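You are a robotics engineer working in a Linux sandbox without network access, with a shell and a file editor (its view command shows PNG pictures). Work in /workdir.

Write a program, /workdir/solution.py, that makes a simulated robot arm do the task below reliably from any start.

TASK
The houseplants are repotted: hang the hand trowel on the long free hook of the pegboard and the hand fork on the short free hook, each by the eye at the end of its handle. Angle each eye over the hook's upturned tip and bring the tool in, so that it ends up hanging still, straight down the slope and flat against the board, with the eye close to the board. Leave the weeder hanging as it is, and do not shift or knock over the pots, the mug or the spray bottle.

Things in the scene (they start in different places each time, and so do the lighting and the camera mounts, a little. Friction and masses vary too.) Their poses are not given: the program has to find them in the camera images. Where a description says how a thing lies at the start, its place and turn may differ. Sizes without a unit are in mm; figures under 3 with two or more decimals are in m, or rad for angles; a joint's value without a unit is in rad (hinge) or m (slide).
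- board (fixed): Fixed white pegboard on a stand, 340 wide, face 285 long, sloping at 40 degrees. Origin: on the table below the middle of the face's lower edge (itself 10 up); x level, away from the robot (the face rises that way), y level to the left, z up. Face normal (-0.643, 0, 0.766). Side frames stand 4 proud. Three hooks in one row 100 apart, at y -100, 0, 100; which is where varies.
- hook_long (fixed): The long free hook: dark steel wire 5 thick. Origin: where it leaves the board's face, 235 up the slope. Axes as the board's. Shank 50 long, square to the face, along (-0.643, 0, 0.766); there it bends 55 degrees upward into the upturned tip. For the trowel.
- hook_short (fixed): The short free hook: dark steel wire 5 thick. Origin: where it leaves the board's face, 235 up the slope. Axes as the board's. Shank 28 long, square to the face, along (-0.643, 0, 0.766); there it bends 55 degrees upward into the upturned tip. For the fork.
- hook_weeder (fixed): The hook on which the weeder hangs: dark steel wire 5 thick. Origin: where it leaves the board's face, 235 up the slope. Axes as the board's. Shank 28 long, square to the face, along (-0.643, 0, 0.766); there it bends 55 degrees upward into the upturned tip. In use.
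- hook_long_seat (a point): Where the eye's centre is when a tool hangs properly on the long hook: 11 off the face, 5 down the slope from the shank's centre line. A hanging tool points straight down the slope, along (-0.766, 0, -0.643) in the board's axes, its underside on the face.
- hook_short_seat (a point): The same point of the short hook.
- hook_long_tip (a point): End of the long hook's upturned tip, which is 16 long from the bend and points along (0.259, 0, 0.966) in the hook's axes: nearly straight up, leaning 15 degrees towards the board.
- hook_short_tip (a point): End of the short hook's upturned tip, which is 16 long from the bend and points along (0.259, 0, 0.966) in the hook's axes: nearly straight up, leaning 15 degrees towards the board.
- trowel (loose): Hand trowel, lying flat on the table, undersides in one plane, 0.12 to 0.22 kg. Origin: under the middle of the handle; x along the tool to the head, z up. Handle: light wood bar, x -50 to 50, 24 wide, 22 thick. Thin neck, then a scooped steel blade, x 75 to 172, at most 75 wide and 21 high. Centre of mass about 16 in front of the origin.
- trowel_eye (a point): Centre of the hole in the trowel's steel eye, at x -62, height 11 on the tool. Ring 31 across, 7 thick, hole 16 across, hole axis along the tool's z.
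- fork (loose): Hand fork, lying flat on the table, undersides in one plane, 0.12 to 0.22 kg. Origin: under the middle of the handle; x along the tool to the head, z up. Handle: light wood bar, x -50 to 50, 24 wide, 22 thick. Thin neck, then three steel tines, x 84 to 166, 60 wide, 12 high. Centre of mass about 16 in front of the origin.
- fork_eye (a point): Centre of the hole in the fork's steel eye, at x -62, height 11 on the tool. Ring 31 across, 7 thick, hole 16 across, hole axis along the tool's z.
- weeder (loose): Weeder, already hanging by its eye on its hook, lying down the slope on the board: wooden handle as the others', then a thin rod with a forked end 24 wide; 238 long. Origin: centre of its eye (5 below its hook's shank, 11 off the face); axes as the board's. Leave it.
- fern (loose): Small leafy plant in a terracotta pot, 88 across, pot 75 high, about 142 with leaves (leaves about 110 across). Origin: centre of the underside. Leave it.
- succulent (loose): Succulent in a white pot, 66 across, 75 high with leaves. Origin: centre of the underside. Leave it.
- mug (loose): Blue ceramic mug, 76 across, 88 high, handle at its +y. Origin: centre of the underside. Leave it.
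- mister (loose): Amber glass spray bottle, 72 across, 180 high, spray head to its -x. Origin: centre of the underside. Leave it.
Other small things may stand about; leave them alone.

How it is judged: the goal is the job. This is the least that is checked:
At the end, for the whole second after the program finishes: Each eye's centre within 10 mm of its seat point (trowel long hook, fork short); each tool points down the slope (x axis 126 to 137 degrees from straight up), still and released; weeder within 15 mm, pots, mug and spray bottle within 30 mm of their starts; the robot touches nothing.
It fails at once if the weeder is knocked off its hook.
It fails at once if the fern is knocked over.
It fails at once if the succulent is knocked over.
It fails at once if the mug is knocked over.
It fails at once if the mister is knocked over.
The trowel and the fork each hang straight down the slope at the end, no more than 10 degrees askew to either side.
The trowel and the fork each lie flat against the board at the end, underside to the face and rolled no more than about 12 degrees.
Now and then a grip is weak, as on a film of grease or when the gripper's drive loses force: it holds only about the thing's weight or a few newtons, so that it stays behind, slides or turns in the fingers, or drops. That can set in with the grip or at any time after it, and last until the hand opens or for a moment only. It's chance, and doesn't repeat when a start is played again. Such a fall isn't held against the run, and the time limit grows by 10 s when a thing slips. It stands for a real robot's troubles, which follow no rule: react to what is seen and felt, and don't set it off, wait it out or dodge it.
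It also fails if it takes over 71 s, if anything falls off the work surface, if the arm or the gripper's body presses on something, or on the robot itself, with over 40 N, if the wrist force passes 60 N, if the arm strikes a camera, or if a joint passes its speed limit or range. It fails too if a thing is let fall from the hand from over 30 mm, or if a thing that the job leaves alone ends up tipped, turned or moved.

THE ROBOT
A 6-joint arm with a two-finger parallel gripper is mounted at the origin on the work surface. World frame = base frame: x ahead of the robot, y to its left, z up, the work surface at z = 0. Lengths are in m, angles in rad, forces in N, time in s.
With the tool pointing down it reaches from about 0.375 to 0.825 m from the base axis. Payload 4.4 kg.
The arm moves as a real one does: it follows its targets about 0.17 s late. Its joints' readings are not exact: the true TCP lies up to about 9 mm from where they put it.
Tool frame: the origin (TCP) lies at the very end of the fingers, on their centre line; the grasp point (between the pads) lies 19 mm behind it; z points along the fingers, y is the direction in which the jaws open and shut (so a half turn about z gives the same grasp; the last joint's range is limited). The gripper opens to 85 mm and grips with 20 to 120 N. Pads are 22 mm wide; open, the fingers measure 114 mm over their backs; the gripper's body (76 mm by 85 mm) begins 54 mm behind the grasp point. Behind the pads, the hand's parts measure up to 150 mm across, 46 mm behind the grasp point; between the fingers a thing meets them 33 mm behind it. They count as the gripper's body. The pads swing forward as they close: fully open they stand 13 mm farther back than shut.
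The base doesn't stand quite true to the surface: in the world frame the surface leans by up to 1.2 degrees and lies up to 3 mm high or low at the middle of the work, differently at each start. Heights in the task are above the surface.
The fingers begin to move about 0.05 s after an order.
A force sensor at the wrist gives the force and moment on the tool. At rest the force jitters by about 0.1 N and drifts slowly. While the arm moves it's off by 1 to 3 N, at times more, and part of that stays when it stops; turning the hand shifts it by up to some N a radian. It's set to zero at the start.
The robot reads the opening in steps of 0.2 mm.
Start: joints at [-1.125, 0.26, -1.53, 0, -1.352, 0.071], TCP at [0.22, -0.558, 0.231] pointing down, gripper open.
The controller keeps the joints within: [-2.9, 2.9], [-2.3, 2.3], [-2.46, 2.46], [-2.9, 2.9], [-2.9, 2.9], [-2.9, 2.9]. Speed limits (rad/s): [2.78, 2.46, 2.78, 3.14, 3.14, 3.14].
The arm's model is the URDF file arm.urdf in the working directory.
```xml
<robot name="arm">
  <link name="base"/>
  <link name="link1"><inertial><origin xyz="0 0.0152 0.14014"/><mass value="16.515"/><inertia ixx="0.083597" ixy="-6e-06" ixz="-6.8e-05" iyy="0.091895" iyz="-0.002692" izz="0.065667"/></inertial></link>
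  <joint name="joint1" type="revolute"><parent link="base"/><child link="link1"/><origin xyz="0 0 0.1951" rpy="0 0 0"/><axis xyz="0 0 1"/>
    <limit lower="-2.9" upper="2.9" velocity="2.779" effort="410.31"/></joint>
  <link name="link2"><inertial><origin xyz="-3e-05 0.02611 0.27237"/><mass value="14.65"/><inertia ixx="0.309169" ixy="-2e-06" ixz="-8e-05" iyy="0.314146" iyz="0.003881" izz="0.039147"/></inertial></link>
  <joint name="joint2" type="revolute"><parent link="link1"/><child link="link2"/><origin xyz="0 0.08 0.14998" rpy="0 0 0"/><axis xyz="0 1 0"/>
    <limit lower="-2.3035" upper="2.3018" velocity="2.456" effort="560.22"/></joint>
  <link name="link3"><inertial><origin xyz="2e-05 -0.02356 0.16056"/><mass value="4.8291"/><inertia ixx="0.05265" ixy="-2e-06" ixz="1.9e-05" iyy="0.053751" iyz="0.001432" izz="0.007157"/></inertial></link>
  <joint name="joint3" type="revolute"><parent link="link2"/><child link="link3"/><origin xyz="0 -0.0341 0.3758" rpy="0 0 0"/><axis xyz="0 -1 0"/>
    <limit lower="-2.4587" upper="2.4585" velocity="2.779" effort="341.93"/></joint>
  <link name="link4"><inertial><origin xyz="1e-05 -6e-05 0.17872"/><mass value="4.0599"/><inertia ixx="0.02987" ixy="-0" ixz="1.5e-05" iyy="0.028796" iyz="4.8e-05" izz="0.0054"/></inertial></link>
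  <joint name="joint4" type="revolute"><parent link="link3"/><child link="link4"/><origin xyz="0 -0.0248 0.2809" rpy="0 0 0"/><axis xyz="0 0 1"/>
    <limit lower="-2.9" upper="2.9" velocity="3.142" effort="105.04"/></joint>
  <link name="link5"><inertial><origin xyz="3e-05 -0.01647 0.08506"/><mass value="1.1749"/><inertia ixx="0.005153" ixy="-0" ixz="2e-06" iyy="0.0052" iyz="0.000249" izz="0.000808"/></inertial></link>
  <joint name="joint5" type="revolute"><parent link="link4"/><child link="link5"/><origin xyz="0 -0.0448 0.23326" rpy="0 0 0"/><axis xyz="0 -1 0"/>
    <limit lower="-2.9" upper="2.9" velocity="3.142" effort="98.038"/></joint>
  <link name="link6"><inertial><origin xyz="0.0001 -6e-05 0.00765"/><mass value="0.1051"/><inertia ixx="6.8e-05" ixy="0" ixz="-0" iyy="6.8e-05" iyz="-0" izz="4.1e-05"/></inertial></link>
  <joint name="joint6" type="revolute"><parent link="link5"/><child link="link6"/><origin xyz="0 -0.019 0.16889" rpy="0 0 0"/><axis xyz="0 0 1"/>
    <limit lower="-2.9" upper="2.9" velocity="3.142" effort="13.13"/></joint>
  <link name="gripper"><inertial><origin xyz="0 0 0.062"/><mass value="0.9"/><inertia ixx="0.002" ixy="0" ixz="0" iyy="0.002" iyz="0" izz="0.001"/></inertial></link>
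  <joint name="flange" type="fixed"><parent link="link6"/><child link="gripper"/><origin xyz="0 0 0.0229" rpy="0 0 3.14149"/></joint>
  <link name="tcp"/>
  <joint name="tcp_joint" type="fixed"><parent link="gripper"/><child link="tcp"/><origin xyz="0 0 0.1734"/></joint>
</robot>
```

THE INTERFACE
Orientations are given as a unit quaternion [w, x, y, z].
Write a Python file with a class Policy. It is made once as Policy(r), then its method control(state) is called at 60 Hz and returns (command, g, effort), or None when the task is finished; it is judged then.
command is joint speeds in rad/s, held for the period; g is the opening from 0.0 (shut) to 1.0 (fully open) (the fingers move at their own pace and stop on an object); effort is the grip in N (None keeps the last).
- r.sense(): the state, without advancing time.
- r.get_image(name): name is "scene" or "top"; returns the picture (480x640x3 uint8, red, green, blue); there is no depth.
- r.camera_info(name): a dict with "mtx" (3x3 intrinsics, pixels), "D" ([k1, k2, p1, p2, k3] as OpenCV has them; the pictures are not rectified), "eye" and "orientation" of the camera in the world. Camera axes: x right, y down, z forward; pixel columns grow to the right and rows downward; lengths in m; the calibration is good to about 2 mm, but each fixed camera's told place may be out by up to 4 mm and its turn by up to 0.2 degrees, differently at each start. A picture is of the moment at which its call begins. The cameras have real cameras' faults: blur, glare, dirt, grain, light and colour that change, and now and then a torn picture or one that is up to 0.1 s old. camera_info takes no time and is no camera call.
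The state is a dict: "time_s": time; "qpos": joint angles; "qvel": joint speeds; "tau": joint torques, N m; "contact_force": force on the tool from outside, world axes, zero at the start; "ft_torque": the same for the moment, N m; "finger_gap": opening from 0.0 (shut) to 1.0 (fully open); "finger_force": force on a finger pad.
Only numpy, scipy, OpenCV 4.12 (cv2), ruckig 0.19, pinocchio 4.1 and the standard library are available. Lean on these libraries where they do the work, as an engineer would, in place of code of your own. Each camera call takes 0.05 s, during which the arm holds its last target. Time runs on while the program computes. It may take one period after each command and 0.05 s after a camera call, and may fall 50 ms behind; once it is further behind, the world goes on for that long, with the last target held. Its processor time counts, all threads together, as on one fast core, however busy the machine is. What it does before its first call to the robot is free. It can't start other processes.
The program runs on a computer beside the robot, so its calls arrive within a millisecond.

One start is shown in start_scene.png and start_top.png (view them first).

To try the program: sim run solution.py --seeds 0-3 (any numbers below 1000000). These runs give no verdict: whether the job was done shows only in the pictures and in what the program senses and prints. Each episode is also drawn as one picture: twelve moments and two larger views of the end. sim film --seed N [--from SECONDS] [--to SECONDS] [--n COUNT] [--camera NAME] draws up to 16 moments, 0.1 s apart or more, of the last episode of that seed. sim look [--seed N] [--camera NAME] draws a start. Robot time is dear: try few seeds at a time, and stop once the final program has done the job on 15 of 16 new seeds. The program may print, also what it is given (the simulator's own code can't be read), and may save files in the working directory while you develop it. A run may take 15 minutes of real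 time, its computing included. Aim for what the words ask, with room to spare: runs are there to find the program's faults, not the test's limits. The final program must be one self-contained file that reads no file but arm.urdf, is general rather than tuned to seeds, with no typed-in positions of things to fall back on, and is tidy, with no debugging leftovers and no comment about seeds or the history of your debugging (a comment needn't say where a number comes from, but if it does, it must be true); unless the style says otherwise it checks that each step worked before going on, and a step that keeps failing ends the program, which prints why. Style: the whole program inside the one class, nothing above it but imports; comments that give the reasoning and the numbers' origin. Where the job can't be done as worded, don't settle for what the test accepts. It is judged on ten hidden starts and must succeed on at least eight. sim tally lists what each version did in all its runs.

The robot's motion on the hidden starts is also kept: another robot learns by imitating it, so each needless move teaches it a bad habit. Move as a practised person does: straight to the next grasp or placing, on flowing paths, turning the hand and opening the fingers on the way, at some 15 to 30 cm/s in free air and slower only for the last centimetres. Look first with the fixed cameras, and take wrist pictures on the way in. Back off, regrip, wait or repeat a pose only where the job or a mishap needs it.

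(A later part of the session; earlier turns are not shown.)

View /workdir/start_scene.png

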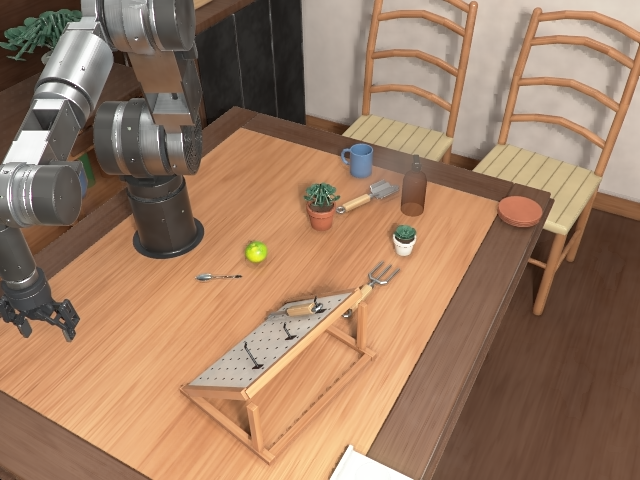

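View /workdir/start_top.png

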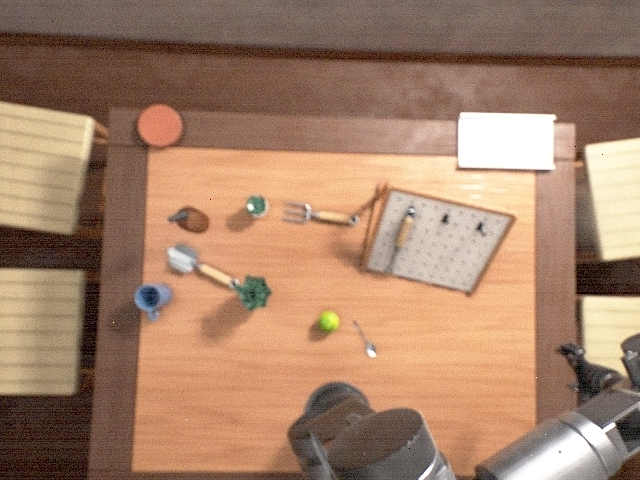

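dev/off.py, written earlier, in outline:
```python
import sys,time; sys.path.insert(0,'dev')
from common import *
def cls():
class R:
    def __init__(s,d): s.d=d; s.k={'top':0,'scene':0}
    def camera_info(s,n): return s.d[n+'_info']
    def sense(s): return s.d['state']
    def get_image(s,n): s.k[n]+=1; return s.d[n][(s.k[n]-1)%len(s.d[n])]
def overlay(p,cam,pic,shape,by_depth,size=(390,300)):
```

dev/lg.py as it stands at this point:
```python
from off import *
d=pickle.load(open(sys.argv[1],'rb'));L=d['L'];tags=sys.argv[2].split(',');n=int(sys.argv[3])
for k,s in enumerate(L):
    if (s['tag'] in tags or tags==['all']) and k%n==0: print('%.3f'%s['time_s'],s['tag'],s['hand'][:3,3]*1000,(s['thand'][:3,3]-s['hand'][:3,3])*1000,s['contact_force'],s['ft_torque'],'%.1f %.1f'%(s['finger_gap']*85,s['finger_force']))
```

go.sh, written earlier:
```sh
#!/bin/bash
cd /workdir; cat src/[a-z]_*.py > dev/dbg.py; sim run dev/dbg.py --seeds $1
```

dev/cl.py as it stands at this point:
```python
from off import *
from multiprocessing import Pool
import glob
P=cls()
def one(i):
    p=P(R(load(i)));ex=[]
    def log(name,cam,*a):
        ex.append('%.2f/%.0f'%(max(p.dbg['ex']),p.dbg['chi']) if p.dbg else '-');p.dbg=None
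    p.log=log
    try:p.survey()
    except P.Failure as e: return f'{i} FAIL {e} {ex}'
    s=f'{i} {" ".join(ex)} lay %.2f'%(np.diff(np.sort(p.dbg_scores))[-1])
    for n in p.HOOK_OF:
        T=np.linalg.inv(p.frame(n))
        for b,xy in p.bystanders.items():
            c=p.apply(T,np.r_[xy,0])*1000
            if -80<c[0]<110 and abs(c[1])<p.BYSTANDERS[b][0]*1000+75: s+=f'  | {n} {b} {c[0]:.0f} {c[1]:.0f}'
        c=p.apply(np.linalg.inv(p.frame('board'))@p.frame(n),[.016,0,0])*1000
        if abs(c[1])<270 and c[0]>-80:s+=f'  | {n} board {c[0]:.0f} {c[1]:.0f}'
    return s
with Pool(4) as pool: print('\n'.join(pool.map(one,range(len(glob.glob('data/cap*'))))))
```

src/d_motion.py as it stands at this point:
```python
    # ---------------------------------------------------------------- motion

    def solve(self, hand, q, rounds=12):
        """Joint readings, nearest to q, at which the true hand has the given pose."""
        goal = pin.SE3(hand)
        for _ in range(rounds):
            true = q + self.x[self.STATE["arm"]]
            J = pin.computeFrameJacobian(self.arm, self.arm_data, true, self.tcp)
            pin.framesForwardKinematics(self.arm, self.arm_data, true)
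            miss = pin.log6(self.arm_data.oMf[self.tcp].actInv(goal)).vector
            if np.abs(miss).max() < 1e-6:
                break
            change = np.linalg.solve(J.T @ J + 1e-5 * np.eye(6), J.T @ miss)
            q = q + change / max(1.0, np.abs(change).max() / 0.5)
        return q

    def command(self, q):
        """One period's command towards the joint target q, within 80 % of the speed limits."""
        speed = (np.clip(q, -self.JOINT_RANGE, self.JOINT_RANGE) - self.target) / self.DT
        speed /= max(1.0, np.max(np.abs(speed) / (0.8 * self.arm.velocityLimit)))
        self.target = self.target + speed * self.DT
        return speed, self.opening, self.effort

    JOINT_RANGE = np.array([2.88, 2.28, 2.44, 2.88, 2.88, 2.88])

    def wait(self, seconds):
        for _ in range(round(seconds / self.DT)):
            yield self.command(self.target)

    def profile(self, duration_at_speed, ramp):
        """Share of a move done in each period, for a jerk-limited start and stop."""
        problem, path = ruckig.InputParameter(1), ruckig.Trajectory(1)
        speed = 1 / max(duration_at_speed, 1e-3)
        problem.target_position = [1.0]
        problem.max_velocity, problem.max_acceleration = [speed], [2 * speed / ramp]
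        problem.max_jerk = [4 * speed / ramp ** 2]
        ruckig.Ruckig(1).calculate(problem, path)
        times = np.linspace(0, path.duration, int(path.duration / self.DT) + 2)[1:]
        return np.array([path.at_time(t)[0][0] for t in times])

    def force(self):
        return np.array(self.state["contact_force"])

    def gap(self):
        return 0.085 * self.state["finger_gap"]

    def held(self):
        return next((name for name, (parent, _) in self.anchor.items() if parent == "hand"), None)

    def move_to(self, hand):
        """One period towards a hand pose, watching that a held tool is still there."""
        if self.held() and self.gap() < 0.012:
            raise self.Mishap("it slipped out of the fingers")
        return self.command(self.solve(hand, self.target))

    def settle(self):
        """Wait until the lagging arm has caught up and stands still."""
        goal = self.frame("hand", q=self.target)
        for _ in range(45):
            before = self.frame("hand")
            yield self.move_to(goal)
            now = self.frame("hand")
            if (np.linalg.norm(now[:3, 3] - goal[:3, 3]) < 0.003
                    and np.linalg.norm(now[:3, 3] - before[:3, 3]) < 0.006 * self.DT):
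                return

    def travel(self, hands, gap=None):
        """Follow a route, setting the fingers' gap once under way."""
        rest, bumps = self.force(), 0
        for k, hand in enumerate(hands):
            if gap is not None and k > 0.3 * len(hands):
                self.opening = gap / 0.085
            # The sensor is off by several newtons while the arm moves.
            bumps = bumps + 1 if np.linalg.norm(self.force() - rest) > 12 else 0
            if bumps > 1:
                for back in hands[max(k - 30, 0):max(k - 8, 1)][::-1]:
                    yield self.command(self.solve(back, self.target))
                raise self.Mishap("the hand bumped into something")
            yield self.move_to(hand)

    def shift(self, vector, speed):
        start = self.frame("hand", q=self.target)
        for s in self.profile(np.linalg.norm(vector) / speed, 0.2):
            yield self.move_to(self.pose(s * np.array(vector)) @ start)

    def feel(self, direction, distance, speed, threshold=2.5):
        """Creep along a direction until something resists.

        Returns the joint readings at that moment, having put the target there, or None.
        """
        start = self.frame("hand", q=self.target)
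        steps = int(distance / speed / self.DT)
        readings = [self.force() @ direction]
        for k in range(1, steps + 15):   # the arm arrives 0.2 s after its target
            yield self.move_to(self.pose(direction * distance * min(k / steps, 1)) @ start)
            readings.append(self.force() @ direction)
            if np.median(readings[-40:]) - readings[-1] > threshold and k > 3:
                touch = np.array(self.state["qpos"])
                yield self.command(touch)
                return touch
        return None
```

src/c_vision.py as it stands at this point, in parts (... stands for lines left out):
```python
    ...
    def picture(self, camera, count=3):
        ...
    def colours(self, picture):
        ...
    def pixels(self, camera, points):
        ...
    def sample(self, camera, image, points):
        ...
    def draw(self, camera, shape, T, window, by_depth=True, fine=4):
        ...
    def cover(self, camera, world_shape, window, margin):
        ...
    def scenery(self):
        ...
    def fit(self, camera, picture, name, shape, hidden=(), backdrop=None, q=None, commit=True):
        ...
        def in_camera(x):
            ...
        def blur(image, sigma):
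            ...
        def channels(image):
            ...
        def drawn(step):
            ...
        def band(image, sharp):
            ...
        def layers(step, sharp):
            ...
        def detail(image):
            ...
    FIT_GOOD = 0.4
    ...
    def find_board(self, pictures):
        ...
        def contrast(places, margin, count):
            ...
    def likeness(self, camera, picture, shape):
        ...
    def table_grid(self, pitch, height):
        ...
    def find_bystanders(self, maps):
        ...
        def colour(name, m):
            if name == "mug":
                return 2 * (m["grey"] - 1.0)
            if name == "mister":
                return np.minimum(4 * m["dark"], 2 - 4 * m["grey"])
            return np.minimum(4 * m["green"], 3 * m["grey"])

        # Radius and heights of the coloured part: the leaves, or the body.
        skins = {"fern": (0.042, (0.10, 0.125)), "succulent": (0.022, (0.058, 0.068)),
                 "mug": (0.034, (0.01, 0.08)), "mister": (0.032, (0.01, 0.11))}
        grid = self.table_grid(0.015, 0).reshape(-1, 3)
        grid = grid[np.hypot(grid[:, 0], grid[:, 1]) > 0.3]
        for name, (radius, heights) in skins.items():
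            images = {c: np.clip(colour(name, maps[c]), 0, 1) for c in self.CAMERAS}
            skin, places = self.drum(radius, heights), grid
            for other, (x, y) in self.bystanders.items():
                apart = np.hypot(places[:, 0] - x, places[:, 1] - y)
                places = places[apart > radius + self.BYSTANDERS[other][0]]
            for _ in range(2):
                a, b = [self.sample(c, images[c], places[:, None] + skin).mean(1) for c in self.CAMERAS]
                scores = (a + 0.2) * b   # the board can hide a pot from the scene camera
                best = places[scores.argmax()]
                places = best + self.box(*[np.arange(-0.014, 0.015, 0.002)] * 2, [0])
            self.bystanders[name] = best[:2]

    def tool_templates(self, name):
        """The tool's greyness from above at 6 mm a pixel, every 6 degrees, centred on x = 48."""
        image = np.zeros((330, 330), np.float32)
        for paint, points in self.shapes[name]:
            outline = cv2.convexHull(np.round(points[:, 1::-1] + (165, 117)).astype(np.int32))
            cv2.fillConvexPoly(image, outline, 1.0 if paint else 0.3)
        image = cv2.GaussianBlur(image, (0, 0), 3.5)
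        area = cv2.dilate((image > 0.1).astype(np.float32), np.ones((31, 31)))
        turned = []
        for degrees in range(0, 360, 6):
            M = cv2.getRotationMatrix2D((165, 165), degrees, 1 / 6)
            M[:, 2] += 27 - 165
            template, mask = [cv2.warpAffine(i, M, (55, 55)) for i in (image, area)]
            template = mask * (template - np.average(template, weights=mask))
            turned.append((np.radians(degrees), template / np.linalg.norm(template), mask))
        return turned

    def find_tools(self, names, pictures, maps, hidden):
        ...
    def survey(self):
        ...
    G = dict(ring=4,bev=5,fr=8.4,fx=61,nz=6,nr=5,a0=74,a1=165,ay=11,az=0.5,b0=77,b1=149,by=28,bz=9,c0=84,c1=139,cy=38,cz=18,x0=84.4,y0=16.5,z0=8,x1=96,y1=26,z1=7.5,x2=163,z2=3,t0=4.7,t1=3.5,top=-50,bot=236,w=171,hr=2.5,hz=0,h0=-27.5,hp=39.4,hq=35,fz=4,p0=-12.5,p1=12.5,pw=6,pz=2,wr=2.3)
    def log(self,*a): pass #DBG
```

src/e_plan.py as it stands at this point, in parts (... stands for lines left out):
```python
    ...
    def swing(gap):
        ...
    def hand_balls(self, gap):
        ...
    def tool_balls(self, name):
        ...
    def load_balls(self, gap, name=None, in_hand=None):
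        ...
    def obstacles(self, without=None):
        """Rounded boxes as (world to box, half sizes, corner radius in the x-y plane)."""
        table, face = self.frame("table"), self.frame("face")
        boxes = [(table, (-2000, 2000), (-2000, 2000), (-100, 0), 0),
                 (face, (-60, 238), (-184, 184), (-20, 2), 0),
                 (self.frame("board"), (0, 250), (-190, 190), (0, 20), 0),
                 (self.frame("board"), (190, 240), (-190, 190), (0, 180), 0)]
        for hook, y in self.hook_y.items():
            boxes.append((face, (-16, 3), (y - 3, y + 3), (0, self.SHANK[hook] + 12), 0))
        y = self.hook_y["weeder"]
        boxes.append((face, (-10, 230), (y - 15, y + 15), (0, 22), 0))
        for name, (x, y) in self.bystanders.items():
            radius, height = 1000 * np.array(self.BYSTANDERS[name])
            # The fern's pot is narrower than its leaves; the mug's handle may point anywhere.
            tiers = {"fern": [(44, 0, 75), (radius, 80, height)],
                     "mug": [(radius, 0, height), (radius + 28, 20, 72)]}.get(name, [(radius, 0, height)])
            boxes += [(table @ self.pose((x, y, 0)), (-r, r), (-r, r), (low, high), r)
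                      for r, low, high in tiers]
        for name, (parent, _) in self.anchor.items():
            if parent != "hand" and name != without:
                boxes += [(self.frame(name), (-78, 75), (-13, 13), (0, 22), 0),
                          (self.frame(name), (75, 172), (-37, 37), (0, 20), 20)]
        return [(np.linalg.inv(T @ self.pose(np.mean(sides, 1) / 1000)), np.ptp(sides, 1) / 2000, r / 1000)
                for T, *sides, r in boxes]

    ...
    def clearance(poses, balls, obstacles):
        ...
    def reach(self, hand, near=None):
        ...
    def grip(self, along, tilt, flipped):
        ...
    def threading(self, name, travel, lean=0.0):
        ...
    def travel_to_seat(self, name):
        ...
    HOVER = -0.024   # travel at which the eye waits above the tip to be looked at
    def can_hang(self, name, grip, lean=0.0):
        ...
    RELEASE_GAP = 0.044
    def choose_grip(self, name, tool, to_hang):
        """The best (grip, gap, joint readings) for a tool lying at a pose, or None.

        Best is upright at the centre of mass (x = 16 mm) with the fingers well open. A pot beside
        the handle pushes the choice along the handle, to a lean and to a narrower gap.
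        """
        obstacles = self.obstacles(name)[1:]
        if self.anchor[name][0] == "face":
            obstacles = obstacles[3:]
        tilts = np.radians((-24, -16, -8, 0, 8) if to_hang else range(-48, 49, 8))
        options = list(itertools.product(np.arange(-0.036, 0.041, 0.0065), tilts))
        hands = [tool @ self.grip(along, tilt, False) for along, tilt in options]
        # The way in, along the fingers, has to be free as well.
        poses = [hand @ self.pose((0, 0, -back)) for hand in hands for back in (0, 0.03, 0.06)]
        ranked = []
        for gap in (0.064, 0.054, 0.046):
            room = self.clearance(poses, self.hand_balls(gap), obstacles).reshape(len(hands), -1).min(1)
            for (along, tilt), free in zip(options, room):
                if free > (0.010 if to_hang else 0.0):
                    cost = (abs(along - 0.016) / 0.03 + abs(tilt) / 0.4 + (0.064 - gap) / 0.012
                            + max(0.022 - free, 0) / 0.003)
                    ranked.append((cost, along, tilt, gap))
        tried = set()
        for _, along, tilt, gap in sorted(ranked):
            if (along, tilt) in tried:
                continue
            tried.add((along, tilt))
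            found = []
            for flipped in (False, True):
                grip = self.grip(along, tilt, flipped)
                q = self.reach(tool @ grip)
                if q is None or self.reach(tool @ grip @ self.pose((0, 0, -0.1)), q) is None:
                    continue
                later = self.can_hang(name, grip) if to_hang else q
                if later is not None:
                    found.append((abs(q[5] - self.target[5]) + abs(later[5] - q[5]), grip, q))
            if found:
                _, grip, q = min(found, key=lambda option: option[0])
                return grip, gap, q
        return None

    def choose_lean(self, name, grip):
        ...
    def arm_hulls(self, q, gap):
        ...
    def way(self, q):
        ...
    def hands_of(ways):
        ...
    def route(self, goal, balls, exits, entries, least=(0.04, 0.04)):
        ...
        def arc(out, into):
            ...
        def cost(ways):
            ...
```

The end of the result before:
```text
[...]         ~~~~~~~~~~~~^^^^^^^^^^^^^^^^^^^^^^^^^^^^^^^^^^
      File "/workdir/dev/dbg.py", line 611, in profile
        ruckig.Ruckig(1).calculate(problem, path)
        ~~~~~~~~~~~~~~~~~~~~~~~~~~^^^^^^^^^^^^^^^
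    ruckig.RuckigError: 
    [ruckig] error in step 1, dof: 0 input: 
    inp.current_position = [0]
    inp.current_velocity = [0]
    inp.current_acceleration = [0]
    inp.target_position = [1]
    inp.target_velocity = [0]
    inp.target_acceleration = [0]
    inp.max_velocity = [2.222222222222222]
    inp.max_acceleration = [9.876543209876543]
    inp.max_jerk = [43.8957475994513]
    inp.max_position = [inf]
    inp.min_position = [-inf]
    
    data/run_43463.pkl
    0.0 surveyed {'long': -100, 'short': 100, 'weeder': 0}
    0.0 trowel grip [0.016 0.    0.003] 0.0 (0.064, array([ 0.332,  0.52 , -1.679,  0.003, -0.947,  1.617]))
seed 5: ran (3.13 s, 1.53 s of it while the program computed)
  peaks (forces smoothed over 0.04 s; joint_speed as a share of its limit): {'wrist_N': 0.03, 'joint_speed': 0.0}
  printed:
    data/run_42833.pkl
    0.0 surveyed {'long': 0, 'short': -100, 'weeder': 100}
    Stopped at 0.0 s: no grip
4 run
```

```bash
cd /workdir; sed -i 's/\[2 \* speed \/ ramp\]/[3 * speed \/ ramp]/' src/d_motion.py
cat > dev/cache.py <<'E'
from off import *
from multiprocessing import Pool
import glob
P=cls()
def one(i):
    p=P(R(load(i)));p.survey();return {k:getattr(p,k) for k in('x','P','anchor','bystanders','hook_y','info')}
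with Pool(4) as pool: pickle.dump(pool.map(one,range(len(glob.glob('data/cap*')))),open('data/cache.pkl','wb'))
E
cat > dev/plan.py <<'E'
from off import *
from multiprocessing import Pool
import copy
P=cls();C=pickle.load(open('data/cache.pkl','rb'));p=P(R(load(0)));q0=p.target.copy()
def one(i):
    for k,v in copy.deepcopy(C[i]).items(): setattr(p,k,v)
    p.target=q0.copy();s=f'{i} '
    for n in p.HOOK_OF:
        t=time.process_time();c=p.choose_grip(n,p.frame(n),True);t=time.process_time()-t
        if c is None: s+=f'| {n} NONE t{t:.2f}';continue
        g,gap,q=c;t2=time.process_time();lean,qh=p.choose_lean(n,g);t2=time.process_time()-t2
        s+=f'| {n} x{g[0,3]*1000:.0f} tilt{-np.degrees(np.arcsin(g[0,2])):.0f} gap{gap} q6 {q[5]:.1f}>{qh[5]:.1f} lean{np.degrees(lean):.0f} t{t:.2f},{t2:.2f} '
    return s
with Pool(4) as pool: print('\n'.join(pool.map(one,range(len(C)))))
E
export OMP_NUM_THREADS=1 OPENBLAS_NUM_THREADS=1; python3 dev/cache.py; python3 dev/plan.py
```

```text
0 | trowel x17 tilt-16 gap0.064 q6 1.5>-0.4 lean-20 t0.03,0.02 | fork x-36 tilt-0 gap0.046 q6 0.3>2.5 lean-5 t0.01,0.01 
1 | trowel NONE t0.02| fork x-22 tilt-8 gap0.054 q6 1.1>-0.5 lean-20 t0.01,0.02 
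2 | trowel x17 tilt-8 gap0.064 q6 2.1>-0.2 lean-20 t0.02,0.02 | fork x17 tilt-8 gap0.064 q6 -2.3>-0.1 lean-20 t0.02,0.02 
3 | trowel x17 tilt-8 gap0.064 q6 -1.0>-0.1 lean-20 t0.01,0.02 | fork x35 tilt-0 gap0.046 q6 0.7>-0.3 lean-5 t0.01,0.02 
4 | trowel x16 tilt-0 gap0.064 q6 1.6>0.6 lean-15 t0.02,0.02 | fork x-35 tilt-16 gap0.046 q6 -0.6>-2.8 lean0 t0.02,0.01 
5 | trowel x30 tilt-16 gap0.064 q6 -1.2>-2.8 lean0 t0.03,0.01 | fork x17 tilt-8 gap0.064 q6 0.0>-2.6 lean0 t0.02,0.01 
6 | trowel x17 tilt-8 gap0.064 q6 1.9>0.0 lean-15 t0.02,0.02 | fork x23 tilt-8 gap0.064 q6 1.6>-0.1 lean-10 t0.03,0.02 
7 | trowel NONE t0.02| fork x17 tilt-8 gap0.064 q6 1.4>-0.1 lean-20 t0.02,0.02 
8 | trowel x-35 tilt-8 gap0.064 q6 2.3>0.0 lean0 t0.03,0.02 | fork x16 tilt-0 gap0.064 q6 0.0>-0.3 lean-10 t0.01,0.02 
9 | trowel x36 tilt-8 gap0.064 q6 -1.5>-0.2 lean-10 t0.02,0.02 | fork x9 tilt-0 gap0.064 q6 -0.5>2.8 lean-5 t0.01,0.01 
10 | trowel NONE t0.02| fork x17 tilt-8 gap0.064 q6 -1.7>-0.2 lean-15 t0.02,0.02 
11 | trowel NONE t0.02| fork x-30 tilt-0 gap0.064 q6 1.3>0.7 lean0 t0.01,0.02 
12 | trowel NONE t0.03| fork x-23 tilt-0 gap0.064 q6 -2.5>-0.4 lean-10 t0.01,0.02 
13 | trowel x17 tilt-8 gap0.064 q6 2.0>-0.2 lean-20 t0.02,0.02 | fork x9 tilt-0 gap0.064 q6 -0.9>-0.2 lean-10 t0.02,0.02 
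14 | trowel NONE t0.04| fork x16 tilt-0 gap0.064 q6 1.2>-0.3 lean-10 t0.01,0.02 
15 | trowel x10 tilt-8 gap0.064 q6 0.8>-0.2 lean-15 t0.01,0.02 | fork x17 tilt-8 gap0.064 q6 0.6>-0.1 lean-20 t0.02,0.02 
16 | trowel x35 tilt8 gap0.064 q6 0.1>0.8 lean0 t0.01,0.02 | fork x9 tilt-0 gap0.064 q6 0.2>0.1 lean-20 t0.01,0.02 
17 | trowel NONE t0.02| fork x16 tilt-0 gap0.064 q6 0.7>-0.3 lean-5 t0.01,0.02 
18 | trowel NONE t0.01| fork x30 tilt-8 gap0.064 q6 -0.1>-0.6 lean-10 t0.01,0.02 
19 | trowel x-29 tilt-8 gap0.064 q6 -0.1>0.7 lean0 t0.01,0.02 | fork x-22 tilt-8 gap0.064 q6 0.2>0.4 lean0 t0.01,0.02 
20 | trowel NONE t0.01| fork x17 tilt-8 gap0.064 q6 0.9>-0.2 lean-10 t0.02,0.02 
21 | trowel x17 tilt-8 gap0.064 q6 -0.0>-0.0 lean-10 t0.02,0.02 | fork x9 tilt-0 gap0.064 q6 -1.4>-2.8 lean0 t0.02,0.01 
22 | trowel x16 tilt-0 gap0.064 q6 0.2>-0.3 lean-10 t0.01,0.02 | fork x17 tilt-8 gap0.064 q6 1.9>-0.1 lean-15 t0.02,0.02 
23 | trowel NONE t0.01| fork x17 tilt-8 gap0.064 q6 1.1>-0.2 lean-15 t0.02,0.02 
24 | trowel x16 tilt-0 gap0.064 q6 -0.5>-0.2 lean-5 t0.01,0.02 | fork x17 tilt-8 gap0.064 q6 1.9>-0.1 lean-20 t0.02,0.02 
25 | trowel x22 tilt-0 gap0.064 q6 -1.4>-0.2 lean0 t0.01,0.02 | fork x17 tilt-8 gap0.064 q6 1.9>-0.1 lean-15 t0.02,0.02 
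26 | trowel x17 tilt-8 gap0.064 q6 2.8>-0.3 lean-20 t0.02,0.02 | fork x29 tilt-0 gap0.064 q6 1.6>-0.5 lean-5 t0.01,0.02 
27 | trowel x17 tilt-8 gap0.064 q6 -0.9>-2.7 lean0 t0.02,0.01 | fork x17 tilt-8 gap0.064 q6 -1.3>-0.1 lean-20 t0.02,0.02 
28 | trowel NONE t0.04| fork x17 tilt-8 gap0.064 q6 2.0>-0.2 lean-15 t0.02,0.02 
29 | trowel x17 tilt-8 gap0.064 q6 -2.5>-0.2 lean-10 t0.02,0.02 | fork x-9 tilt-8 gap0.064 q6 -0.3>0.3 lean0 t0.02,0.02 
30 | trowel NONE t0.02| fork x17 tilt-8 gap0.064 q6 -0.1>-0.0 lean-20 t0.01,0.02 
31 | trowel x17 tilt-8 gap0.064 q6 0.1>-0.2 lean-10 t0.02,0.02 | fork x23 tilt-8 gap0.064 q6 -0.3>-0.1 lean-15 t0.02,0.02 
32 | trowel x17 tilt-8 gap0.064 q6 1.3>0.1 lean-20 t0.02,0.02 | fork x17 tilt-16 gap0.064 q6 -0.0>-0.1 lean-20 t0.02,0.02 
33 | trowel x16 tilt-0 gap0.064 q6 -0.3>2.7 lean0 t0.01,0.01 | fork x16 tilt-0 gap0.064 q6 -1.4>-0.4 lean-5 t0.01,0.02 
34 | trowel x16 tilt-0 gap0.064 q6 1.6>-0.3 lean-10 t0.01,0.02 | fork x17 tilt-8 gap0.064 q6 -2.0>-0.2 lean-15 t0.02,0.02 
35 | trowel x16 tilt-0 gap0.064 q6 -1.3>0.7 lean15 t0.01,0.02 | fork x17 tilt-8 gap0.064 q6 -0.4>-0.2 lean-20 t0.02,0.02 
36 | trowel x17 tilt-8 gap0.064 q6 1.6>-0.0 lean-20 t0.02,0.02 | fork x16 tilt-0 gap0.064 q6 0.9>-2.7 lean-20 t0.01,0.02 
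37 | trowel x17 tilt-16 gap0.064 q6 1.3>0.0 lean-20 t0.03,0.02 | fork x17 tilt-8 gap0.064 q6 -1.1>0.2 lean-20 t0.02,0.02 
38 | trowel x16 tilt-0 gap0.064 q6 -0.9>0.6 lean-10 t0.01,0.02 | fork x17 tilt-16 gap0.064 q6 -1.9>-0.1 lean-20 t0.03,0.02 
39 | trowel x17 tilt-16 gap0.064 q6 2.7>-0.1 lean-20 t0.03,0.02 | fork x17 tilt-8 gap0.064 q6 0.1>0.1 lean-20 t0.01,0.02 
40 | trowel x17 tilt-8 gap0.064 q6 0.4>-0.2 lean-15 t0.02,0.02 | fork x37 tilt-24 gap0.064 q6 -2.8>-0.1 lean-20 t0.03,0.02 
41 | trowel x30 tilt-8 gap0.064 q6 -1.6>0.0 lean-20 t0.02,0.02 | fork x17 tilt-8 gap0.064 q6 -2.7>-0.1 lean-15 t0.02,0.02 
42 | trowel x16 tilt-0 gap0.064 q6 0.8>-0.3 lean-5 t0.01,0.02 | fork x17 tilt-8 gap0.064 q6 -0.3>-0.1 lean-20 t0.02,0.02 
43 | trowel x17 tilt-8 gap0.064 q6 -2.0>-0.1 lean-20 t0.02,0.02 | fork x17 tilt-8 gap0.064 q6 2.4>-0.2 lean-15 t0.02,0.02 
44 | trowel x16 tilt-0 gap0.064 q6 1.3>-0.3 lean-5 t0.01,0.02 | fork x17 tilt-8 gap0.064 q6 2.0>-0.2 lean-10 t0.02,0.02 
45 | trowel x36 tilt-8 gap0.064 q6 -1.6>0.1 lean-20 t0.03,0.02 | fork NONE t0.04
46 | trowel x16 tilt-0 gap0.064 q6 0.3>-0.3 lean0 t0.01,0.02 | fork x28 tilt8 gap0.064 q6 -0.8>2.6 lean0 t0.01,0.01 
47 | trowel x16 tilt-0 gap0.064 q6 -0.3>0.4 lean-15 t0.01,0.02 | fork x17 tilt-8 gap0.064 q6 1.3>-0.1 lean-20 t0.02,0.02 
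48 | trowel x9 tilt-0 gap0.064 q6 -2.3>-0.2 lean0 t0.02,0.02 | fork x16 tilt-0 gap0.064 q6 -0.1>2.7 lean-5 t0.01,0.01 
49 | trowel x16 tilt-0 gap0.064 q6 0.2>-0.4 lean-10 t0.01,0.02 | fork x17 tilt-8 gap0.064 q6 0.5>-0.2 lean-15 t0.02,0.02 
50 | trowel x17 tilt-16 gap0.064 q6 2.8>-0.3 lean-20 t0.02,0.02 | fork x23 tilt-8 gap0.064 q6 -1.3>-0.2 lean-20 t0.02,0.02 
51 | trowel x16 tilt-0 gap0.064 q6 0.6>-0.5 lean0 t0.01,0.02 | fork NONE t0.01
52 | trowel x17 tilt-8 gap0.064 q6 -0.5>0.0 lean-15 t0.02,0.02 | fork x16 tilt-0 gap0.064 q6 -1.3>-0.2 lean-5 t0.01,0.02 
53 | trowel x9 tilt-0 gap0.064 q6 1.3>0.6 lean-5 t0.02,0.02 | fork x-35 tilt-16 gap0.064 q6 -1.4>0.2 lean0 t0.01,0.02 
54 | trowel x16 tilt-0 gap0.064 q6 -0.1>-2.8 lean-10 t0.01,0.02 | fork x16 tilt-0 gap0.064 q6 -1.1>-2.7 lean-15 t0.01,0.02 
55 | trowel x16 tilt-0 gap0.064 q6 1.8>-0.6 lean-5 t0.01,0.02 | fork x-4 tilt8 gap0.064 q6 -0.0>2.8 lean0 t0.01,0.01 
56 | trowel x17 tilt-8 gap0.064 q6 -1.1>-2.8 lean0 t0.02,0.01 | fork x17 tilt-8 gap0.064 q6 -0.5>-0.1 lean-15 t0.02,0.02 
57 | trowel x9 tilt-0 gap0.064 q6 -1.4>-2.6 lean-15 t0.01,0.02 | fork x9 tilt-0 gap0.064 q6 -1.2>-2.8 lean-10 t0.02,0.01 
58 | trowel x16 tilt-0 gap0.064 q6 1.1>-0.3 lean-5 t0.01,0.02 | fork x17 tilt-8 gap0.064 q6 0.3>-0.2 lean-20 t0.02,0.02 
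59 | trowel x-23 tilt-0 gap0.064 q6 0.8>0.8 lean0 t0.01,0.02 | fork x17 tilt-8 gap0.064 q6 -0.6>-2.6 lean0 t0.02,0.01 
60 | trowel x17 tilt-8 gap0.064 q6 2.1>-0.1 lean-10 t0.02,0.02 | fork x-4 tilt-0 gap0.064 q6 0.4>-2.7 lean0 t0.01,0.01 
61 | trowel x16 tilt-0 gap0.064 q6 -0.6>-0.2 lean0 t0.01,0.02 | fork x-34 tilt-24 gap0.064 q6 1.1>-0.3 lean0 t0.01,0.02 
62 | trowel x17 tilt-8 gap0.064 q6 0.0>-0.2 lean-20 t0.02,0.02 | fork x16 tilt-0 gap0.064 q6 0.9>2.7 lean-5 t0.01,0.01 
63 | trowel x-35 tilt-8 gap0.064 q6 1.6>0.3 lean0 t0.01,0.02 | fork x35 tilt-0 gap0.046 q6 -0.7>-2.6 lean0 t0.01,0.02
```

```bash
cd /workdir; python3 - <<'E'
s=open('src/c_vision.py').read()
s=s.replace("""            self.bystanders[name] = best[:2]
""","""            self.bystanders[name] = best[:2]
            if name == "mug":   # its handle is the blue that sticks out, as far as 66 mm
                turns = np.exp(1j * np.radians(np.arange(0, 360, 10)))[:, None] * (0.052, 0.06)
                spots = best + np.dstack([turns.real, turns.imag, np.full(turns.shape, 0.06)])
                blue = self.sample("top", maps["top"]["grey"], spots).sum(1)
                side = self.sample("scene", maps["scene"]["grey"], spots).sum(1)
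                self.mug_handle = np.angle(turns[np.minimum(blue, side).argmax(), 0])
""")
open('src/c_vision.py','w').write(s)
s=open('src/e_plan.py').read()
a=s.index("            # The fern's pot is narrower");b=s.index("        for name, (parent, _) in self.anchor.items():\n            if parent != ")
s=s[:a]+'''            place = table @ self.pose((x, y, 0))
            # The fern's pot is narrower than its leaves.
            tiers = [(44, 0, 75), (radius, 80, height)] if name == "fern" else [(radius, 0, height)]
            boxes += [(place, (-r, r), (-r, r), (low, high), r) for r, low, high in tiers]
            if name == "mug":
                boxes.append((place @ self.pose(yaw=self.mug_handle), (0, 68), (-18, 18), (15, 78), 10))
'''+s[b:]
s=s.replace("free > (0.010 if","free > (0.008 if")
open('src/e_plan.py','w').write(s)
s=open('dev/cache.py').read().replace("'info')","'info','mug_handle')");open('dev/cache.py','w').write(s)
E
export OMP_NUM_THREADS=1 OPENBLAS_NUM_THREADS=1; python3 dev/cache.py; python3 dev/plan.py | grep NONE; python3 -c "
import pickle,numpy as np
print([int(np.degrees(c['mug_handle'])%360) for c in pickle.load(open('data/cache.pkl','rb'))])"; dev/go.sh 0,3,4,6
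```

```text
1 | trowel NONE t0.02| fork x-22 tilt-8 gap0.054 q6 1.1>-0.5 lean-20 t0.02,0.02 
7 | trowel NONE t0.02| fork x17 tilt-8 gap0.064 q6 1.4>-0.1 lean-20 t0.02,0.02 
11 | trowel NONE t0.02| fork x-23 tilt-0 gap0.064 q6 1.3>0.7 lean0 t0.02,0.02 
12 | trowel NONE t0.03| fork x16 tilt-0 gap0.064 q6 -2.6>-0.4 lean-10 t0.01,0.02 
14 | trowel NONE t0.05| fork x16 tilt-0 gap0.064 q6 1.2>-0.3 lean-10 t0.01,0.02 
18 | trowel NONE t0.01| fork x16 tilt-0 gap0.064 q6 -0.1>-0.6 lean-5 t0.01,0.02 
20 | trowel NONE t0.01| fork x17 tilt-8 gap0.064 q6 0.9>-0.2 lean-10 t0.02,0.02 
23 | trowel NONE t0.01| fork x17 tilt-8 gap0.064 q6 1.1>-0.2 lean-15 t0.02,0.02 
28 | trowel NONE t0.05| fork x17 tilt-8 gap0.064 q6 2.0>-0.2 lean-15 t0.02,0.02 
30 | trowel NONE t0.02| fork x17 tilt-8 gap0.064 q6 -0.1>-0.0 lean-20 t0.02,0.02 
45 | trowel x36 tilt-8 gap0.064 q6 -1.6>0.1 lean-20 t0.03,0.02 | fork NONE t0.04
51 | trowel x16 tilt-0 gap0.064 q6 0.6>-0.5 lean0 t0.02,0.02 | fork NONE t0.01
[199, 280, 290, 140, 280, 280, 280, 280, 160, 280, 280, 260, 160, 270, 150, 270, 280, 270, 140, 280, 270, 280, 280, 280, 280, 140, 190, 180, 280, 280, 190, 280, 180, 290, 280, 280, 280, 280, 150, 280, 290, 199, 280, 280, 280, 270, 260, 190, 290, 280, 150, 170, 280, 280, 140, 280, 150, 280, 280, 119, 280, 280, 0, 280]
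seed 0: ran (11.57 s, 1.62 s of it while the program computed)
  peaks (forces smoothed over 0.04 s; joint_speed as a share of its limit): {'wrist_N': 19.18, 'joint_speed': 0.23}
  printed:
    data/run_43349.pkl
    0.0 surveyed {'long': 0, 'short': -100, 'weeder': 100}
    0.0 trowel grip [0.017 0.    0.005] 0.1392 (0.064, array([ 0.724,  0.431, -1.775,  0.166, -0.857,  2.083]))
    0.0 pick route ([array([ 0., -0.,  0.]), array([ 0.003, -0.025,  0.168])], np.float64(0.019177129590263853)) doubt 0.0036
    9.6 touch -0.0083 [0.002 0.004 0.014]
    10.2 gap 0.0222 78.9313
    10.2 lean -0.3491 [-0.709  0.332 -1.49   0.362 -1.387 -0.234]
    10.2 carry route ([array([-0.002, -0.003,  0.28 ]), array([0.  , 0.  , 0.02])], np.float64(0.0))
    MISHAP the hand bumped into something
seed 3: ran (11.32 s, 1.59 s of it while the program computed)
  peaks (forces smoothed over 0.04 s; joint_speed as a share of its limit): {'wrist_N': 28.43, 'joint_speed': 0.29}
  printed:
    data/run_41504.pkl
    0.0 surveyed {'long': -100, 'short': 100, 'weeder': 0}
    0.0 trowel grip [0.017 0.    0.005] 0.1392 (0.064, array([ 0.928,  0.246, -2.077, -0.177, -0.868, -1.029]))
    0.0 pick route ([array([ 0., -0.,  0.]), array([-0.014,  0.019,  0.168])], np.float64(0.02253324362014819)) doubt 0.0032
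    9.3 touch -0.0101 [ 0.001 -0.015  0.008]
    9.9 gap 0.0222 78.4838
    9.9 lean -0.3491 [-0.418  0.137 -1.719  0.38  -1.276 -0.137]
    9.9 carry route ([array([-0.03 , -0.016,  0.115]), array([0.  , 0.  , 0.02])], np.float64(3.7365045368671415))
    MISHAP the hand bumped into something
seed 4: ran (10.32 s, 1.47 s of it while the program computed)
  peaks (forces smoothed over 0.04 s; joint_speed as a share of its limit): {'wrist_N': 31.76, 'joint_speed': 0.25}
  printed:
    data/run_43463.pkl
    0.0 surveyed {'long': -100, 'short': 100, 'weeder': 0}
    0.0 trowel grip [0.016 0.    0.003] 0.0 (0.064, array([ 0.332,  0.52 , -1.679,  0.003, -0.947,  1.617]))
    0.0 pick route ([array([ 0., -0.,  0.]), array([ 0.  , -0.  ,  0.05])], np.float64(0.027750095795661345)) doubt 0.0035
    8.3 touch -0.0054 [ 0.001  0.004 -0.001]
    8.9 gap 0.0222 79.9677
    8.9 lean -0.2618 [-0.201  0.016 -1.857  0.113 -0.983  0.633]
    8.9 carry route ([array([0.047, 0.013, 0.194]), array([0.  , 0.  , 0.02])], np.float64(0.0))
    MISHAP the hand bumped into something
seed 6: ran (10.41 s, 1.52 s of it while the program computed)
  peaks (forces smoothed over 0.04 s; joint_speed as a share of its limit): {'wrist_N': 16.12, 'joint_speed': 0.25}
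  printed:
    data/run_47409.pkl
    0.0 surveyed {'long': 0, 'short': 100, 'weeder': -100}
    0.0 trowel grip [0.017 0.    0.005] 0.1392 (0.064, array([ 0.254,  0.44 , -1.774,  0.177, -0.893,  1.865]))
    0.0 pick route ([array([ 0., -0.,  0.]), array([-0.   , -0.007,  0.049])], np.float64(0.0321814791236803)) doubt 0.0034
    8.4 touch -0.007 [0.001 0.014 0.005]
    9.0 gap 0.0222 79.1766
    9.0 lean -0.2618 [-0.482  0.026 -1.817  0.267 -1.284  0.006]
    9.0 carry route ([array([-0.003, -0.03 ,  0.198]), array([0.  , 0.  , 0.02])], np.float64(0.0))
    MISHAP the hand bumped into something
seed 0 drawn, picture: /workdir/pics/film_80_0.png
seed 3 drawn, picture: /workdir/pics/film_80_3.png
seed 4 drawn, picture: /workdir/pics/film_80_4.png
seed 6 drawn, picture: /workdir/pics/film_80_6.png
4 run
```

```bash
cd /workdir; python3 - <<'E'
s=open('src/c_vision.py').read()
a=s.index("                blue = self.sample(\"top\"");b=s.index("    def tool_templates")
s=s[:a]+'''                body, blue = [1000 * (self.drum(0.038, (0, 0.088)) + best)], 0
                for c, image in images.items():
                    beside = ~self.cover(c, body, (0, 0, *image.shape[::-1]), 1)
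                    blue += self.sample(c, beside * np.clip(maps[c]["grey"], 0, 2), spots).sum(1)
                self.mug_handle = np.angle(turns[blue.argmax(), 0])

'''+s[b:]
open('src/c_vision.py','w').write(s)
s=open('src/d_motion.py').read()
s=s.replace("rest, bumps = self.force(), 0","bumps = 0").replace("np.linalg.norm(self.force() - rest) > 12 else","np.linalg.norm(self.force()) > 15 and k > 15 else")
open('src/d_motion.py','w').write(s)
E
export OMP_NUM_THREADS=1 OPENBLAS_NUM_THREADS=1; python3 dev/cache.py;  python3 -c "
import pickle,numpy as np
print([int(np.degrees(c['mug_handle'])%360) for c in pickle.load(open('data/cache.pkl','rb'))])"; sed -i 's/if tags==/if tags==/; s/s\[.hand.\]\[:3,3\]\*1000,(s\[.thand.\]\[:3,3\]-s\[.hand.\]\[:3,3\])\*1000/s["hand"][:3,3]*1000,s["eye"]*1000,s["teye"]*1000/' dev/lg.py; python3 dev/lg.py data/run_43463.pkl all 3 | tail -32
```

```text
[199, 190, 170, 150, 220, 210, 199, 170, 160, 199, 199, 239, 160, 190, 150, 190, 110, 29, 140, 199, 130, 160, 130, 150, 130, 140, 190, 180, 180, 160, 199, 180, 180, 199, 190, 140, 130, 180, 150, 190, 180, 199, 150, 150, 150, 280, 280, 190, 350, 190, 150, 170, 199, 190, 140, 210, 150, 130, 180, 119, 150, 210, 0, 170]
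7.367  [582.863 156.813  -3.383] [0. 0. 0.] [0. 0. 0.] [0.324 0.072 0.082] [-0.002 -0.003  0.001] 64.1 0.0
7.417  [582.89  156.819  -3.769] [0. 0. 0.] [0. 0. 0.] [ 0.25   0.246 -0.081] [-0.003  0.022 -0.004] 64.1 0.0
7.467  [582.927 156.833  -4.127] [0. 0. 0.] [0. 0. 0.] [ 0.292  0.361 -0.102] [ 0.003  0.012 -0.008] 64.1 0.0
7.517  [582.962 156.846  -4.494] [0. 0. 0.] [0. 0. 0.] [-0.411 -0.181  0.015] [0.007 0.003 0.002] 64.1 0.0
7.567  [582.993 156.852  -4.855] [0. 0. 0.] [0. 0. 0.] [0.132 0.155 0.359] [-0.002  0.007  0.006] 64.1 0.0
7.617  [583.029 156.871  -5.221] [0. 0. 0.] [0. 0. 0.] [-0.033 -0.02   0.221] [-0.002  0.001 -0.002] 64.1 0.0
7.667  [583.059 156.879  -5.587] [0. 0. 0.] [0. 0. 0.] [ 0.225  0.355 -0.041] [-0.003  0.02   0.004] 64.1 0.0
7.717  [583.081 156.891  -5.972] [0. 0. 0.] [0. 0. 0.] [-0.078  0.06   0.216] [-0.001  0.007  0.003] 64.1 0.0
7.767  [583.095 156.896  -6.361] [0. 0. 0.] [0. 0. 0.] [ 0.093 -0.164  0.307] [-0.012 -0.003  0.005] 64.1 0.0
7.817  [583.116 156.894  -6.753] [0. 0. 0.] [0. 0. 0.] [ 0.503 -0.056  0.1  ] [-0.01   0.005 -0.012] 64.1 0.0
7.867  [583.128 156.902  -7.15 ] [0. 0. 0.] [0. 0. 0.] [0.663 0.029 0.208] [-0.024 -0.008 -0.002] 64.1 0.0
7.917  [583.137 156.91   -7.552] [0. 0. 0.] [0. 0. 0.] [ 0.264  0.522 -0.014] [-0.004 -0.009 -0.005] 64.1 0.0
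7.967  [583.148 156.911  -7.954] [0. 0. 0.] [0. 0. 0.] [ 0.268  0.385 -0.117] [-0.002  0.009  0.006] 64.1 0.0
8.017  [583.164 156.912  -8.342] [0. 0. 0.] [0. 0. 0.] [-0.01   0.108  0.189] [ 0.    -0.003  0.006] 64.1 0.0
8.067  [583.185 156.919  -8.732] [0. 0. 0.] [0. 0. 0.] [ 0.03  -0.232 -0.26 ] [-0.005  0.001 -0.   ] 64.1 0.0
8.117  [583.203 156.929  -9.122] [0. 0. 0.] [0. 0. 0.] [ 0.108  0.076 -0.195] [-0.003  0.018  0.001] 64.1 0.0
8.167  [583.221 156.928  -9.503] [0. 0. 0.] [0. 0. 0.] [-0.004 -0.35   0.001] [ 0.001  0.01  -0.005] 64.1 0.0
8.217  [583.232 156.931  -9.894] [0. 0. 0.] [0. 0. 0.] [-0.009  0.252  0.002] [0.004 0.006 0.006] 64.1 0.0
8.267  [583.237 156.937 -10.284] [0. 0. 0.] [0. 0. 0.] [0.216 0.522 0.27 ] [ 0.012 -0.011  0.004] 64.1 0.0
8.317  [586.396 157.919  -6.806] [0. 0. 0.] [0. 0. 0.] [ 0.853  2.114 24.035] [ 0.05   0.719 -0.047] 64.1 12.2
8.367  [586.373 157.906  -6.904] [0. 0. 0.] [0. 0. 0.] [ 0.557  2.257 34.536] [ 0.04   1.071 -0.066] 64.1 17.3
8.417  [586.393 157.909  -6.857] [0. 0. 0.] [0. 0. 0.] [ 0.171  1.973 30.242] [ 0.048  0.928 -0.054] 64.1 15.2
8.467  [586.513 157.96   -6.496] [0. 0. 0.] [0. 0. 0.] [-0.868  0.502  0.24 ] [-0.033  0.069  0.   ] 64.1 0.2
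8.517  [586.554 157.973  -5.621] [0. 0. 0.] [0. 0. 0.] [-0.986  0.189 -0.34 ] [-0.006  0.002 -0.012] 64.1 0.0
8.567  [585.927 157.763  -4.614] [0. 0. 0.] [0. 0. 0.] [-0.682  0.029 -0.571] [-0.01   0.01   0.004] 64.1 0.0
8.617  [585.519 157.624  -3.466] [0. 0. 0.] [0. 0. 0.] [ 0.062 -0.291 -0.105] [-0.01   0.01  -0.008] 64.1 0.0
8.667  [585.493 157.612  -2.272] [0. 0. 0.] [0. 0. 0.] [ 0.41   0.187 -0.04 ] [ 0.006  0.017 -0.002] 58.2 0.0
8.717  [585.664 157.668  -1.093] [0. 0. 0.] [0. 0. 0.] [-0.165  0.537 -0.22 ] [-0.009 -0.002 -0.005] 50.9 0.0
8.767  [585.862 157.747  -0.05 ] [0. 0. 0.] [0. 0. 0.] [ 0.184  0.332 -0.358] [-0.035  0.    -0.009] 43.5 0.0
8.817  [586.049 157.816   0.797] [0. 0. 0.] [0. 0. 0.] [ 0.088  0.206 -0.14 ] [-0.015  0.011 -0.007] 35.9 0.0
8.867  [586.129 157.829   1.407] [0. 0. 0.] [0. 0. 0.] [ 0.018 -0.042 -0.047] [-0.009 -0.     0.018] 28.4 0.0
8.917  [586.296 157.892   1.949] [0. 0. 0.] [0. 0. 0.] [-3.258 -0.696 13.377] [-0.224  0.702 -0.139] 22.2 80.0
```

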